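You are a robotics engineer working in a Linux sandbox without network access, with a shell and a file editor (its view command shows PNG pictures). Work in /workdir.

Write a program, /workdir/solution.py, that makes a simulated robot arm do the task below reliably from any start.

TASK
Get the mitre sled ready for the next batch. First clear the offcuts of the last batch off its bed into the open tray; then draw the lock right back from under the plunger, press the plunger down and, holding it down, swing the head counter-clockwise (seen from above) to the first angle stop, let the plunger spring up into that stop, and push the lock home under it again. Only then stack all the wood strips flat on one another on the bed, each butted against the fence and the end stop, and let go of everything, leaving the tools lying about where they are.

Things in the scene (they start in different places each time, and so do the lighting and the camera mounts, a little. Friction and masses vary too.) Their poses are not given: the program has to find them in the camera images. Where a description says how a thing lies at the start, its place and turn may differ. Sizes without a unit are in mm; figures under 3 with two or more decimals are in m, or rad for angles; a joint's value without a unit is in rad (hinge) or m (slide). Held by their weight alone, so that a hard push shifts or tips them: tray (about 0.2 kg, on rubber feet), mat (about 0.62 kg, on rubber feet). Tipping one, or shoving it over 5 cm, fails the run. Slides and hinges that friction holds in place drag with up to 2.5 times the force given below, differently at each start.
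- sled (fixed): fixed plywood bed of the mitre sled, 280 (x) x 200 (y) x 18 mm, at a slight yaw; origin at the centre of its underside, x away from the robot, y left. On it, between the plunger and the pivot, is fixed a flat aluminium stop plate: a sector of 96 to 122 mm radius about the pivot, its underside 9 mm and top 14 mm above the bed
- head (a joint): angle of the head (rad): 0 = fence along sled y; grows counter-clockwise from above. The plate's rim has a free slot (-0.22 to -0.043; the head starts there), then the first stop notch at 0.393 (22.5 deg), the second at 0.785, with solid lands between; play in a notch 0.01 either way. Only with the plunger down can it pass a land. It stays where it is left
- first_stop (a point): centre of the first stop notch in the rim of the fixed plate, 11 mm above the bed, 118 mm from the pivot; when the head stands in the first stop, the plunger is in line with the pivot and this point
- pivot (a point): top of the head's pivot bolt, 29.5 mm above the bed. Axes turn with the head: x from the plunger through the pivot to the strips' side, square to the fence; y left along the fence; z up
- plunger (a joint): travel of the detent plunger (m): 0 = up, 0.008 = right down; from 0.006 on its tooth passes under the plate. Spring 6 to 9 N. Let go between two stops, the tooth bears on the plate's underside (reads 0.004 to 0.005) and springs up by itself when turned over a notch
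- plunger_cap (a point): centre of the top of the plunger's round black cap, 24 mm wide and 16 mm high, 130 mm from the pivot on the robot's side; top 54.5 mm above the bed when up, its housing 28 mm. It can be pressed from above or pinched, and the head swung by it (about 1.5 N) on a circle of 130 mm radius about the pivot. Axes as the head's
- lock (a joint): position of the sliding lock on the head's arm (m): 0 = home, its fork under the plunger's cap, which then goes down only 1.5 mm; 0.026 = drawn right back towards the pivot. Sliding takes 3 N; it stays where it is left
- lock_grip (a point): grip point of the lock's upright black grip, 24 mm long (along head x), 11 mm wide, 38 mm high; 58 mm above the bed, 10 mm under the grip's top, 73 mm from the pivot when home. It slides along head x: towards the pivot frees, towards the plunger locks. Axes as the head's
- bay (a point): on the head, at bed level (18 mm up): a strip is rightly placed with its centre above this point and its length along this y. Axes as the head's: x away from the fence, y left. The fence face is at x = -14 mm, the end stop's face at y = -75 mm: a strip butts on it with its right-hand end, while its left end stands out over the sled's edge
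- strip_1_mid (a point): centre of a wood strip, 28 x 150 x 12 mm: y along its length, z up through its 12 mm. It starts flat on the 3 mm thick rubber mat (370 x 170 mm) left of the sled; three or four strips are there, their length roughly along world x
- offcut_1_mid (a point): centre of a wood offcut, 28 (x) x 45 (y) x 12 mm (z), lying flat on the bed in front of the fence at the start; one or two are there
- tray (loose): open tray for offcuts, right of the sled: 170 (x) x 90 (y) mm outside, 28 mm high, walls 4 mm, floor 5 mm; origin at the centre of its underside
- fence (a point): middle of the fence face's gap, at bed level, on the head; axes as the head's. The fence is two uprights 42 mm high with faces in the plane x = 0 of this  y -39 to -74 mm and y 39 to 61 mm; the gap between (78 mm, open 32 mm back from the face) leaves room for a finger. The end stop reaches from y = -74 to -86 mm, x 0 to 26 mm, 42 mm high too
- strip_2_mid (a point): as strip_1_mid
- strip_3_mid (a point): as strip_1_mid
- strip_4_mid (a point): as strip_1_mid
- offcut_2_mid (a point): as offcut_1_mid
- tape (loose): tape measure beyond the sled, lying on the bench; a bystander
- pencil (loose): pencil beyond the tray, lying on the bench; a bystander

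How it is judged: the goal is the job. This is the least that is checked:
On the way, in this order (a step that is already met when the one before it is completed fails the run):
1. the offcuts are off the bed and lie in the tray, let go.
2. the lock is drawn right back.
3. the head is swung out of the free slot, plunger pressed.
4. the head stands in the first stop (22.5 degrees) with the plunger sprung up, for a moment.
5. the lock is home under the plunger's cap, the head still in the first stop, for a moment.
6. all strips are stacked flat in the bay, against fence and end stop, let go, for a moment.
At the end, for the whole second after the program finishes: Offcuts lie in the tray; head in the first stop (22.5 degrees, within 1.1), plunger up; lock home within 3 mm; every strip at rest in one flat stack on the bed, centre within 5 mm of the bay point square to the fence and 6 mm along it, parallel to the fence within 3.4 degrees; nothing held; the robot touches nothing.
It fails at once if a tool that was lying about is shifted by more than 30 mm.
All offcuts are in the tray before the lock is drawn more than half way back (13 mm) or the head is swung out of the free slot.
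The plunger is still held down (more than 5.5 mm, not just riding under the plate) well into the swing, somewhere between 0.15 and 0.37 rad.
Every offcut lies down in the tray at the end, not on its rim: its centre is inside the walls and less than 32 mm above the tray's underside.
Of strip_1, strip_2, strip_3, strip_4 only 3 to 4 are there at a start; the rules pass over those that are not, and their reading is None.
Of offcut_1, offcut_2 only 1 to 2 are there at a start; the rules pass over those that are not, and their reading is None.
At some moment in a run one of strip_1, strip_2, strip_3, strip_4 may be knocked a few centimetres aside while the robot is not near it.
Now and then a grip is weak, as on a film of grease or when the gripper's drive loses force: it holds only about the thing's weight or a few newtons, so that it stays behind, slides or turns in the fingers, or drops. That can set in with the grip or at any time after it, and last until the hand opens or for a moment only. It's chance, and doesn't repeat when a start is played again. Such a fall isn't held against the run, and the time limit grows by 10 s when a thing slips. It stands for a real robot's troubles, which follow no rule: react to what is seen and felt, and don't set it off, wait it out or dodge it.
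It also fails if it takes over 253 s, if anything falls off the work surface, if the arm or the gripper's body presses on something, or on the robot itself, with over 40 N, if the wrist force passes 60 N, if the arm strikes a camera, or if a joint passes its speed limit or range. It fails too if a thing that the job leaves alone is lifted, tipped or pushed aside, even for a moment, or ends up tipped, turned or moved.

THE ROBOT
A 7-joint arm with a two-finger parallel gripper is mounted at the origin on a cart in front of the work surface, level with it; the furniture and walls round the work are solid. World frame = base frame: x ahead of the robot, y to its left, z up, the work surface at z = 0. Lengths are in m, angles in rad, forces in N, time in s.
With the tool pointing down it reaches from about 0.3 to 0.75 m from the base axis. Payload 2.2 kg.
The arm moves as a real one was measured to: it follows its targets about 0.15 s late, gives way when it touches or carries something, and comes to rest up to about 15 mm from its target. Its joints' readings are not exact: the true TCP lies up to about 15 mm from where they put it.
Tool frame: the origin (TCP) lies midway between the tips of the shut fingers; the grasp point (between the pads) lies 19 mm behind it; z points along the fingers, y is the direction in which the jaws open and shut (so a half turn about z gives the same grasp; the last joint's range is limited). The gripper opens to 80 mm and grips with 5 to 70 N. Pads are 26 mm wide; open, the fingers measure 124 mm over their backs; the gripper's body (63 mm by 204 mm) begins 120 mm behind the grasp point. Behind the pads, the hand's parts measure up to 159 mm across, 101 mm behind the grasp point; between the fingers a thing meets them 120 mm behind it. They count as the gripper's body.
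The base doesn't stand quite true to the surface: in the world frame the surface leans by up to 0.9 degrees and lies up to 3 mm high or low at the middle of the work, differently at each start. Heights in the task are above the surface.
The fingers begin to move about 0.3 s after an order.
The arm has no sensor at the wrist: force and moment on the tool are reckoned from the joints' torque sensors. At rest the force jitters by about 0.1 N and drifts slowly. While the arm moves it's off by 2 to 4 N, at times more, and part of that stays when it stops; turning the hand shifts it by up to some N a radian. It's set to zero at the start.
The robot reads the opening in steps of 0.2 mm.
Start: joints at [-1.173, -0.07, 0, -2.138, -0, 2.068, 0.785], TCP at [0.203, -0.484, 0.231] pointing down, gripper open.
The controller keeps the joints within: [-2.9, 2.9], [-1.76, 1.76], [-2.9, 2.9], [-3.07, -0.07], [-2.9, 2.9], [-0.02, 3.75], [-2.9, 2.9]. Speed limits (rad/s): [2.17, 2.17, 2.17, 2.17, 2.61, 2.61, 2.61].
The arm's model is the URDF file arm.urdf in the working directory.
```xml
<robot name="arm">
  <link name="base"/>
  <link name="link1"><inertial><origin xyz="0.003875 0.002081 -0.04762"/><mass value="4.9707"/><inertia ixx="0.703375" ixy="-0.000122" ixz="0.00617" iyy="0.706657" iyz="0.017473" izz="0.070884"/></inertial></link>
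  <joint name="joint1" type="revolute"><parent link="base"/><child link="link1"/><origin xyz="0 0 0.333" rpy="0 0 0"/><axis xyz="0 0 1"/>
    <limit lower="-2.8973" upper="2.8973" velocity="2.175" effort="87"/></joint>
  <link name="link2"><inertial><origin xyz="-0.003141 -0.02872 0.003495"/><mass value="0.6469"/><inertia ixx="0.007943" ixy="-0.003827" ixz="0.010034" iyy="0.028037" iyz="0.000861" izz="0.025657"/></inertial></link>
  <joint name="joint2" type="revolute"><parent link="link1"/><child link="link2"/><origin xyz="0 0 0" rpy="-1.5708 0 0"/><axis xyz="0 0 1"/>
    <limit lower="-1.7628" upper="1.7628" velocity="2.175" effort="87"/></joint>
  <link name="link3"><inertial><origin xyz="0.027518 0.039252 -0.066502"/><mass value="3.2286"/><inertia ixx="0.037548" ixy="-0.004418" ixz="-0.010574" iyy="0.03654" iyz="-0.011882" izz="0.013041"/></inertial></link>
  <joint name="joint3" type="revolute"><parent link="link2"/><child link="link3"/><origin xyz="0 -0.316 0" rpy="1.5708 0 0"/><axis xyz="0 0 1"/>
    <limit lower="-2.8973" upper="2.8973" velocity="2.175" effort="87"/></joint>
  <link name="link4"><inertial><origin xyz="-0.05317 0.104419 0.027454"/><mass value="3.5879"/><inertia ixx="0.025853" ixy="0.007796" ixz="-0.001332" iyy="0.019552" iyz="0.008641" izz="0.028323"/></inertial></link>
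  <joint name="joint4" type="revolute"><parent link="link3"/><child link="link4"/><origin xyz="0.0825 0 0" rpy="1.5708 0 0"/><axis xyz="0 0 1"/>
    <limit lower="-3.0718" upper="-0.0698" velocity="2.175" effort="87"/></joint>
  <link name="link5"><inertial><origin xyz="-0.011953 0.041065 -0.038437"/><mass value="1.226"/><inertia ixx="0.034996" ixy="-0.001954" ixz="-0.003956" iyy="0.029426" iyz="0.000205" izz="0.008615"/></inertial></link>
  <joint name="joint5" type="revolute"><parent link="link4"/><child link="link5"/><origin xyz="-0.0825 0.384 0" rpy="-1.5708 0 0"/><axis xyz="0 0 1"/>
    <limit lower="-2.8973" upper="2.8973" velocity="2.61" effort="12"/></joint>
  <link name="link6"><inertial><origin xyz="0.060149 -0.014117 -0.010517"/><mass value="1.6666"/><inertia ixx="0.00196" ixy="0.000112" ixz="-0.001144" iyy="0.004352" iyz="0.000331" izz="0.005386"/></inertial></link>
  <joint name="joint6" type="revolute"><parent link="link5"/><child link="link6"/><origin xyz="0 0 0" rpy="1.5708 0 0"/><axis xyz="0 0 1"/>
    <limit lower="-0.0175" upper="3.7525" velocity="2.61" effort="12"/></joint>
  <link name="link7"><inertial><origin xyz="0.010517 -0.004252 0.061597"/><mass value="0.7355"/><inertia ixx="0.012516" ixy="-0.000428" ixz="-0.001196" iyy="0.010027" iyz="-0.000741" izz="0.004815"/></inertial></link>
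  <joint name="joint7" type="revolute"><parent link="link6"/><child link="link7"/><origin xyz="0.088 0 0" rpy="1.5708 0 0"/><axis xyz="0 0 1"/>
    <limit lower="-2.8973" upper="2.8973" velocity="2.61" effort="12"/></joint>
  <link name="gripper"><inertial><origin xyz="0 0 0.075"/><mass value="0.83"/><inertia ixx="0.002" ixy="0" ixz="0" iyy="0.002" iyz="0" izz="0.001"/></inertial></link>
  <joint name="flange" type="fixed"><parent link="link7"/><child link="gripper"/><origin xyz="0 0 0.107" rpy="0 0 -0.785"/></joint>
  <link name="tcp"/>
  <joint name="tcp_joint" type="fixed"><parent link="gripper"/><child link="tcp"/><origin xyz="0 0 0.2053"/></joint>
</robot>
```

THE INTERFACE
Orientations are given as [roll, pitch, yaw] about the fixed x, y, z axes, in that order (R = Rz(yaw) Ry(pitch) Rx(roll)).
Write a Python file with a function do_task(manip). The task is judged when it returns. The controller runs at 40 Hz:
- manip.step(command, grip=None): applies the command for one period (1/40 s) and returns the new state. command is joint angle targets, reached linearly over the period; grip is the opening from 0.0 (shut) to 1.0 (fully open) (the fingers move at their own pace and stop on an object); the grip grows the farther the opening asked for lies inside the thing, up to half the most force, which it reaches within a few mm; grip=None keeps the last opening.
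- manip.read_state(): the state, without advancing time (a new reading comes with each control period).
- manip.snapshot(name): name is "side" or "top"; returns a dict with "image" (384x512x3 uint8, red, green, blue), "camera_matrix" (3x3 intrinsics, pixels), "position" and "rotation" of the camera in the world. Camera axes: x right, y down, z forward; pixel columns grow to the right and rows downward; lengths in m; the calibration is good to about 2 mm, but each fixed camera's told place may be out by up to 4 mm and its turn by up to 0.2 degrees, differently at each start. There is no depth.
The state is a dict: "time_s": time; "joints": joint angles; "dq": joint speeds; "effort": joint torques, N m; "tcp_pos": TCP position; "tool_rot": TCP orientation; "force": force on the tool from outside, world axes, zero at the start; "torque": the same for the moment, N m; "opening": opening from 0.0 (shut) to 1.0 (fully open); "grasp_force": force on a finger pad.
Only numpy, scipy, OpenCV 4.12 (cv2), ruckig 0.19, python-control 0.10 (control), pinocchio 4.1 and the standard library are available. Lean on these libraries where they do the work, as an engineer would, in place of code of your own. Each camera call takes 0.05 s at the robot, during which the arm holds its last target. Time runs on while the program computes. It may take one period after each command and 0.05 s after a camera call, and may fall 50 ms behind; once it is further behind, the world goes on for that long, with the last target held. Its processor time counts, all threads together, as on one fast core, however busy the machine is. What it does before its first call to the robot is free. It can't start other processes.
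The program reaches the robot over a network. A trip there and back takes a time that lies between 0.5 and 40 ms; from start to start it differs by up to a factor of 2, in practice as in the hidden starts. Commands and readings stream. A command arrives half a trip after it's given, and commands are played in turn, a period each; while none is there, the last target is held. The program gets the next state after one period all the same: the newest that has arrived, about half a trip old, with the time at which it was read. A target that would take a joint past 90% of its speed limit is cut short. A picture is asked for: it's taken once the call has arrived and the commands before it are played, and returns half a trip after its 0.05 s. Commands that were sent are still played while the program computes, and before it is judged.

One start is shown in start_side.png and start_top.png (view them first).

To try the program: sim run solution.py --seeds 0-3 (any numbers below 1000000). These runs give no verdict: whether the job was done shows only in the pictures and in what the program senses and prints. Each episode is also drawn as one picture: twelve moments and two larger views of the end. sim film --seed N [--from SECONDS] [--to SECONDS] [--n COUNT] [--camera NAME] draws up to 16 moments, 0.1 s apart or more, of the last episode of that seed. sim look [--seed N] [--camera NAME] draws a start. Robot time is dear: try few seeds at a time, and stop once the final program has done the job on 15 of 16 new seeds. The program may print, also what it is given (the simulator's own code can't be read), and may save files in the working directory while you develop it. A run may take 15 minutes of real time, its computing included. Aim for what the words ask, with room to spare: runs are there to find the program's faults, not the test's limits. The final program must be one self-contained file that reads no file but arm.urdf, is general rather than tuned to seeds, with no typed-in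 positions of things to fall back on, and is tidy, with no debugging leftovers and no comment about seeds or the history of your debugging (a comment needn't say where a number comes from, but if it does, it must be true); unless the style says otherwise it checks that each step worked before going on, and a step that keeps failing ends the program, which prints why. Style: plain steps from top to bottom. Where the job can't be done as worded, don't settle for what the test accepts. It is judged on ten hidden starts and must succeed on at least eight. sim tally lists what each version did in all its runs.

View /workdir/start_side.png

View /workdir/start_top.png

```bash
cd /workdir; ls -la; sim --help; sim run --help; sim look --help; sim film --help; nproc; python3 -c "import matplotlib; print(matplotlib.__version__)"
```

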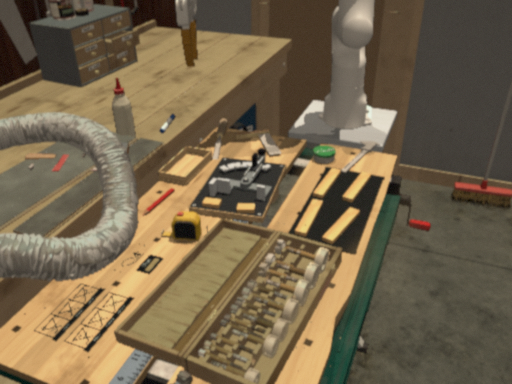

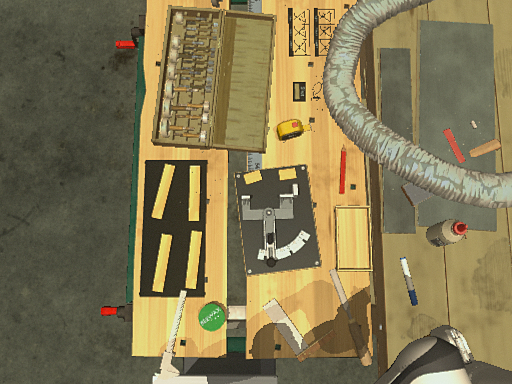

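```text
total 660
drwxr-xr-x  3 agent agent   4096 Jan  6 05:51 .
drwxr-xr-x 23 root  root    4096 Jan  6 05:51 ..
-rw-r--r--  1 agent agent   3568 Jan  1  1970 arm.urdf
drwxr-xr-x  2 agent agent   4096 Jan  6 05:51 pics
-rw-r--r--  1 agent agent 311169 Jan  1  1970 start_side.png
-rw-r--r--  1 agent agent 347999 Jan  1  1970 start_top.png
usage: sim [-h] {run,look,film,tally} ...

positional arguments:
  {run,look,film,tally}

options:
  -h, --help            show this help message and exit
usage: sim run [-h] [--seeds SEEDS] [--film] program

positional arguments:
  program

options:
  -h, --help     show this help message and exit
  --seeds SEEDS
  --film
usage: sim look [-h] [--seed SEED] [--camera CAMERA]

options:
  -h, --help       show this help message and exit
  --seed SEED
  --camera CAMERA
usage: sim film [-h] [--seed SEED] [--from START] [--to STOP] [--n N]
                [--camera CAMERA]

options:
  -h, --help       show this help message and exit
  --seed SEED
  --from START
  --to STOP
  --n N
  --camera CAMERA
4
3.11.2
```

```bash
cd /workdir; mkdir -p data; cat > grab.py <<'E'
import pickle,time,os,numpy as np
def do_task(manip):
    d={'state':manip.read_state()}
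    d['top']=[manip.snapshot('top') for i in range(4)]
    d['side']=[manip.snapshot('side') for i in range(4)]
    n=len(os.listdir('data'))
    fn='data/g%d.pkl'%int(abs(d['top'][0]['position'][0])*1e6)
    pickle.dump(d,open(fn,'wb'))
    print(fn,d['state'])
    for c in('top','side'):print({k:np.round(v,4).tolist() for k,v in d[c][0].items() if k!='image'})
E
time sim run grab.py --seeds 0-7; ls data pics; sim tally
```

```text
seed 0: ran (1.77 s)
  peaks (forces smoothed over 0.04 s; joint_speed as a share of its limit): {'wrist_N': 0.05, 'joint_speed': 0.0}
  printed:
    data/g387196.pkl {'time_s': 0.0, 'joints': array([-1.17300511e+00, -7.08747024e-02,  2.04568853e-05, -2.14002084e+00,
           -1.10594343e-07,  2.06797954e+00,  7.85010136e-01]), 'dq': array([-2.36029316e-03, -1.38606595e-04, -2.24730537e-03,  3.59236405e-04,
            1.02748785e-03,  3.54404612e-03, -1.03177089e-05]), 'effort': array([ -0.11350862, -27.61489271,  -0.14956023,  23.00230078,
             0.56605632,   2.47877044,   0.09631857]), 'tcp_pos': array([ 0.20310644, -0.48333859,  0.23056916]), 'tool_rot': array([ 3.14159110e+00,  1.16660586e-03, -1.17299479e+00]), 'force': array([0., 0., 0.]), 'torque': array([-0.0016986 , -0.00109872, -0.00255496]), 'grasp_force': 0.0, 'opening': 1.0004347826086957}
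    {'camera_matrix': [[514.4034, 0.0, 250.3131], [0.0, 514.4034, 189.2754], [0.0, 0.0, 1.0]], 'position': [0.3872, -0.0938, 1.37], 'rotation': [-2.9614, 0.0058, -1.5668]}
    {'camera_matrix': [[508.9653, 0.0, 252.3324], [0.0, 508.9653, 184.029], [0.0, 0.0, 1.0]], 'position': [1.6218, 0.3593, 0.7677], 'rotation': [-2.1189, 0.0048, 2.0044]}
seed 1: ran (1.78 s)
  peaks (forces smoothed over 0.04 s; joint_speed as a share of its limit): {'wrist_N': 0.05, 'joint_speed': 0.0}
  printed:
    data/g406050.pkl {'time_s': 0.0, 'joints': array([-1.17299873e+00, -7.08700208e-02,  1.14210839e-06, -2.14002857e+00,
            1.74909725e-06,  2.06799515e+00,  7.84997345e-01]), 'dq': array([-1.93337711e-03,  2.35691761e-05,  2.27387405e-03,  1.97187434e-03,
            1.15082697e-03,  1.70159810e-03,  1.02916930e-03]), 'effort': array([  0.30819966, -27.68430764,   0.30572636,  23.0091501 ,
             0.60016257,   2.48013718,   0.09474828]), 'tcp_pos': array([ 0.20310117, -0.48334202,  0.23056448]), 'tool_rot': array([-3.14159120e+00,  1.16340250e-03, -1.17299577e+00]), 'force': array([0., 0., 0.]), 'torque': array([ 0.00252126, -0.00576853,  0.00170668]), 'grasp_force': 0.0, 'opening': 1.0004347826086957}
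    {'camera_matrix': [[514.4034, 0.0, 250.3131], [0.0, 514.4034, 189.2754], [0.0, 0.0, 1.0]], 'position': [0.4061, -0.0927, 1.3668], 'rotation': [-2.9982, -0.0061, -1.5899]}
    {'camera_matrix': [[508.9653, 0.0, 252.3324], [0.0, 508.9653, 184.029], [0.0, 0.0, 1.0]], 'position': [1.6488, 0.3715, 0.771], 'rotation': [-2.1201, 0.0043, 2.0072]}
seed 2: ran (1.79 s)
  peaks (forces smoothed over 0.04 s; joint_speed as a share of its limit): {'wrist_N': 0.06, 'joint_speed': 0.0}
  printed:
    data/g369939.pkl {'time_s': 0.0, 'joints': array([-1.17298727e+00, -7.08678984e-02,  2.72322652e-05, -2.14002087e+00,
           -5.21263828e-06,  2.06800215e+00,  7.85001624e-01]), 'dq': array([ 1.22168680e-03,  7.08429544e-04,  1.08345992e-03, -1.75324092e-03,
            8.88042943e-04,  6.46698787e-05,  3.12211449e-04]), 'effort': array([ -0.21506008, -27.59142499,  -0.28535775,  23.00678192,
             0.57152849,   2.48261689,   0.06609744]), 'tcp_pos': array([ 0.20311965, -0.48333993,  0.23056756]), 'tool_rot': array([ 3.14158614e+00,  1.15082064e-03, -1.17295924e+00]), 'force': array([0., 0., 0.]), 'torque': array([ 0.00063497,  0.00331269, -0.00180421]), 'grasp_force': 0.0, 'opening': 1.0004347826086957}
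    {'camera_matrix': [[514.4034, 0.0, 250.3131], [0.0, 514.4034, 189.2754], [0.0, 0.0, 1.0]], 'position': [0.3699, -0.1148, 1.3896], 'rotation': [-2.9646, 0.0178, -1.5995]}
    {'camera_matrix': [[508.9653, 0.0, 252.3324], [0.0, 508.9653, 184.029], [0.0, 0.0, 1.0]], 'position': [1.6416, 0.3564, 0.786], 'rotation': [-2.1364, 0.0069, 1.982]}
seed 3: ran (1.78 s)
  peaks (forces smoothed over 0.04 s; joint_speed as a share of its limit): {'wrist_N': 0.06, 'joint_speed': 0.0}
  printed:
    data/g368494.pkl {'time_s': 0.0, 'joints': array([-1.17297874e+00, -7.08770404e-02,  4.09537026e-05, -2.14002906e+00,
            1.04896120e-05,  2.06799008e+00,  7.85003662e-01]), 'dq': array([ 7.75475407e-05,  1.54049308e-03, -7.37743618e-04, -9.03752758e-04,
           -2.80921739e-04, -2.22502825e-03, -6.14133716e-05]), 'effort': array([ -0.43216035, -27.85122619,  -0.53262227,  22.90705063,
             0.56104573,   2.47652718,   0.10378095]), 'tcp_pos': array([ 0.20313122, -0.48332823,  0.23056749]), 'tool_rot': array([-3.14158634e+00,  1.16193815e-03, -1.17294656e+00]), 'force': array([0., 0., 0.]), 'torque': array([-0.00167801, -0.00233274, -0.00356716]), 'grasp_force': 0.0, 'opening': 1.0004347826086957}
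    {'camera_matrix': [[514.4034, 0.0, 250.3131], [0.0, 514.4034, 189.2754], [0.0, 0.0, 1.0]], 'position': [0.3685, -0.1069, 1.3803], 'rotation': [-2.9639, 0.0104, -1.5831]}
    {'camera_matrix': [[508.9653, 0.0, 252.3324], [0.0, 508.9653, 184.029], [0.0, 0.0, 1.0]], 'position': [1.6096, 0.3578, 0.79], 'rotation': [-2.159, -0.0174, 2.0054]}
seed 4: ran (1.78 s)
  peaks (forces smoothed over 0.04 s; joint_speed as a share of its limit): {'wrist_N': 0.05, 'joint_speed': 0.0}
  printed:
    data/g402888.pkl {'time_s': 0.0, 'joints': array([-1.17299765e+00, -7.08723685e-02,  3.51403699e-06, -2.14002057e+00,
            2.99699628e-06,  2.06799025e+00,  7.84989517e-01]), 'dq': array([-0.00071341, -0.00099767, -0.00070356,  0.00025935,  0.00074472,
           -0.00080432,  0.00034585]), 'effort': array([  0.24422905, -27.81555831,   0.19334222,  22.95951434,
             0.56632701,   2.50188905,   0.05794535]), 'tcp_pos': array([ 0.20310391, -0.48334315,  0.230569  ]), 'tool_rot': array([-3.14159026e+00,  1.15794675e-03, -1.17298509e+00]), 'force': array([0., 0., 0.]), 'torque': array([ 0.00662571, -0.00475886,  0.00711525]), 'grasp_force': 0.0, 'opening': 1.0004347826086957}
    {'camera_matrix': [[514.4034, 0.0, 250.3131], [0.0, 514.4034, 189.2754], [0.0, 0.0, 1.0]], 'position': [0.4029, -0.0917, 1.3666], 'rotation': [-2.968, -0.0065, -1.602]}
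    {'camera_matrix': [[508.9653, 0.0, 252.3324], [0.0, 508.9653, 184.029], [0.0, 0.0, 1.0]], 'position': [1.6351, 0.3749, 0.7776], 'rotation': [-2.1187, -0.0254, 2.0413]}
seed 5: ran (1.83 s)
  peaks (forces smoothed over 0.04 s; joint_speed as a share of its limit): {'wrist_N': 0.08, 'joint_speed': 0.0}
  printed:
    data/g365051.pkl {'time_s': 0.0, 'joints': array([-1.17299509e+00, -7.08719769e-02,  1.92314070e-05, -2.14002901e+00,
            4.23866381e-06,  2.06798626e+00,  7.84987724e-01]), 'dq': array([-0.00124804, -0.00147064,  0.0004682 ,  0.00028771,  0.00146841,
           -0.00298529, -0.00170133]), 'effort': array([ -0.14715847, -27.53024009,  -0.20566692,  22.99118071,
             0.55508202,   2.48302164,   0.10799742]), 'tcp_pos': array([ 0.203111  , -0.4833349 ,  0.23056452]), 'tool_rot': array([-3.14159028e+00,  1.17077493e-03, -1.17296566e+00]), 'force': array([0., 0., 0.]), 'torque': array([-0.00055995,  0.0014988 ,  0.0024026 ]), 'grasp_force': 0.0, 'opening': 1.0004347826086957}
    {'camera_matrix': [[514.4034, 0.0, 250.3131], [0.0, 514.4034, 189.2754], [0.0, 0.0, 1.0]], 'position': [0.3651, -0.1127, 1.3903], 'rotation': [-2.9549, 0.0122, -1.5891]}
    {'camera_matrix': [[508.9653, 0.0, 252.3324], [0.0, 508.9653, 184.029], [0.0, 0.0, 1.0]], 'position': [1.6514, 0.3509, 0.7738], 'rotation': [-2.1269, 0.0047, 1.9646]}
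seed 6: ran (1.82 s)
  peaks (forces smoothed over 0.04 s; joint_speed as a share of its limit): {'wrist_N': 0.06, 'joint_speed': 0.0}
  printed:
    data/g388221.pkl {'time_s': 0.0, 'joints': array([-1.17300581e+00, -7.08761370e-02,  1.68784012e-06, -2.14002491e+00,
           -7.56390340e-06,  2.06799997e+00,  7.84998815e-01]), 'dq': array([ 9.20466491e-05, -7.17797725e-04, -1.05801545e-03,  7.43902702e-04,
            5.66912611e-04, -5.71958802e-04, -7.83582351e-05]), 'effort': array([  0.25349479, -27.62063686,   0.20430056,  22.9982411 ,
             0.55020465,   2.49152231,   0.07508508]), 'tcp_pos': array([ 0.20309744, -0.48334759,  0.23056981]), 'tool_rot': array([ 3.14158589e+00,  1.14879832e-03, -1.17299934e+00]), 'force': array([0., 0., 0.]), 'torque': array([0.00291494, 0.00106078, 0.00135197]), 'grasp_force': 0.0, 'opening': 1.0004347826086957}
    {'camera_matrix': [[514.4034, 0.0, 250.3131], [0.0, 514.4034, 189.2754], [0.0, 0.0, 1.0]], 'position': [0.3882, -0.1176, 1.3955], 'rotation': [-2.9809, 0.0047, -1.548]}
    {'camera_matrix': [[508.9653, 0.0, 252.3324], [0.0, 508.9653, 184.029], [0.0, 0.0, 1.0]], 'position': [1.6336, 0.3567, 0.7768], 'rotation': [-2.1372, -0.0081, 1.9819]}
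seed 7: ran (1.79 s)
  peaks (forces smoothed over 0.04 s; joint_speed as a share of its limit): {'wrist_N': 0.06, 'joint_speed': 0.0}
  printed:
    data/g381350.pkl {'time_s': 0.0, 'joints': array([-1.17299243e+00, -7.08675557e-02,  3.26783103e-05, -2.14003384e+00,
            3.09447984e-06,  2.06798722e+00,  7.84998404e-01]), 'dq': array([-4.72273095e-05,  4.25851517e-04,  1.24623286e-03, -1.33306930e-03,
            5.78628690e-04,  1.08671368e-03, -6.67630123e-04]), 'effort': array([ -0.292271  , -27.61185196,  -0.44630313,  23.03694416,
             0.55234982,   2.45032556,   0.09948738]), 'tcp_pos': array([ 0.20311758, -0.48332975,  0.23056005]), 'tool_rot': array([-3.14159225e+00,  1.17905821e-03, -1.17295971e+00]), 'force': array([0., 0., 0.]), 'torque': array([-0.00355819,  0.00238287,  0.00645533]), 'grasp_force': 0.0, 'opening': 1.0004347826086957}
    {'camera_matrix': [[514.4034, 0.0, 250.3131], [0.0, 514.4034, 189.2754], [0.0, 0.0, 1.0]], 'position': [0.3814, -0.1004, 1.3604], 'rotation': [-2.9726, -0.0127, -1.5874]}
    {'camera_matrix': [[508.9653, 0.0, 252.3324], [0.0, 508.9653, 184.029], [0.0, 0.0, 1.0]], 'position': [1.6185, 0.3363, 0.7683], 'rotation': [-2.1269, -0.0262, 2.0028]}
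8 run
data:
g365051.pkl
g368494.pkl
g369939.pkl
g381350.pkl
g387196.pkl
g388221.pkl
g402888.pkl
g406050.pkl

pics:
version 1, grab.py: 8 runs, on seeds 0-7; peak wrist force 0 N, highest fall 0 mm, largest shift of a thing to be left alone 1 mm
The program as it stands hasn't run.

real	0m44.726s
user	0m0.038s
sys	0m0.008s
```

```bash
cd /workdir; i=0; for n in 387196 406050 369939 368494 402888 365051 388221 381350; do mv data/g$n.pkl data/s$i.pkl; i=$((i+1)); done
cat > dev.py <<'E'
import pickle,numpy as np,cv2
from scipy.spatial.transform import Rotation as Ro
def load(i): return pickle.load(open(f'data/s{i}.pkl','rb'))
def proj(s,P):
    R=Ro.from_euler('xyz',s['rotation']).as_matrix()
    c=(np.asarray(P)-s['position'])@R
    u=c@np.array(s['camera_matrix']).T
    return u[...,:2]/u[...,2:]
def ortho(s,img,z,x0=.3,x1=.75,y0=-.4,y1=.35,res=.0007):
    X,Y=np.meshgrid(np.arange(x1,x0,-res),np.arange(y1,y0,-res),indexing='ij')
    uv=proj(s,np.stack([X,Y,X*0+z],-1)).astype(np.float32)
    return cv2.remap(img,uv[...,0],uv[...,1],cv2.INTER_CUBIC)
def save(n,im): cv2.imwrite(n,np.clip(im,0,255).astype(np.uint8)[...,::-1])
E
python3 -c "
from dev import *
o=[]
for i in range(8):
    d=load(i); im=np.mean([s['image'] for s in d['top']],0).astype(np.float32)
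    print(np.std([s['image'] for s in d['top']],0).mean())
    o.append(ortho(d['top'][0],im,.018,res=.0011))
    if i==0:
        save('a.png',cv2.resize(im[150:300,215:385],None,fx=7,fy=7,interpolation=cv2.INTER_CUBIC))
        im=np.mean([s['image'] for s in d['side']],0).astype(np.float32)
        save('b.png',cv2.resize(im[0:260,140:400],None,fx=5,fy=5,interpolation=cv2.INTER_CUBIC))
save('c.png',np.vstack([np.hstack(o[i:i+2]) for i in range(0,8,2)]))
"
```

View /workdir/a.png

View /workdir/b.png

View /workdir/c.png

```text
1.61326229958341
1.6649558156853794
1.6134508751484649
1.633101455737654
1.592789370126249
1.6521354738683716
1.708638496089492
1.7482429507053672
```

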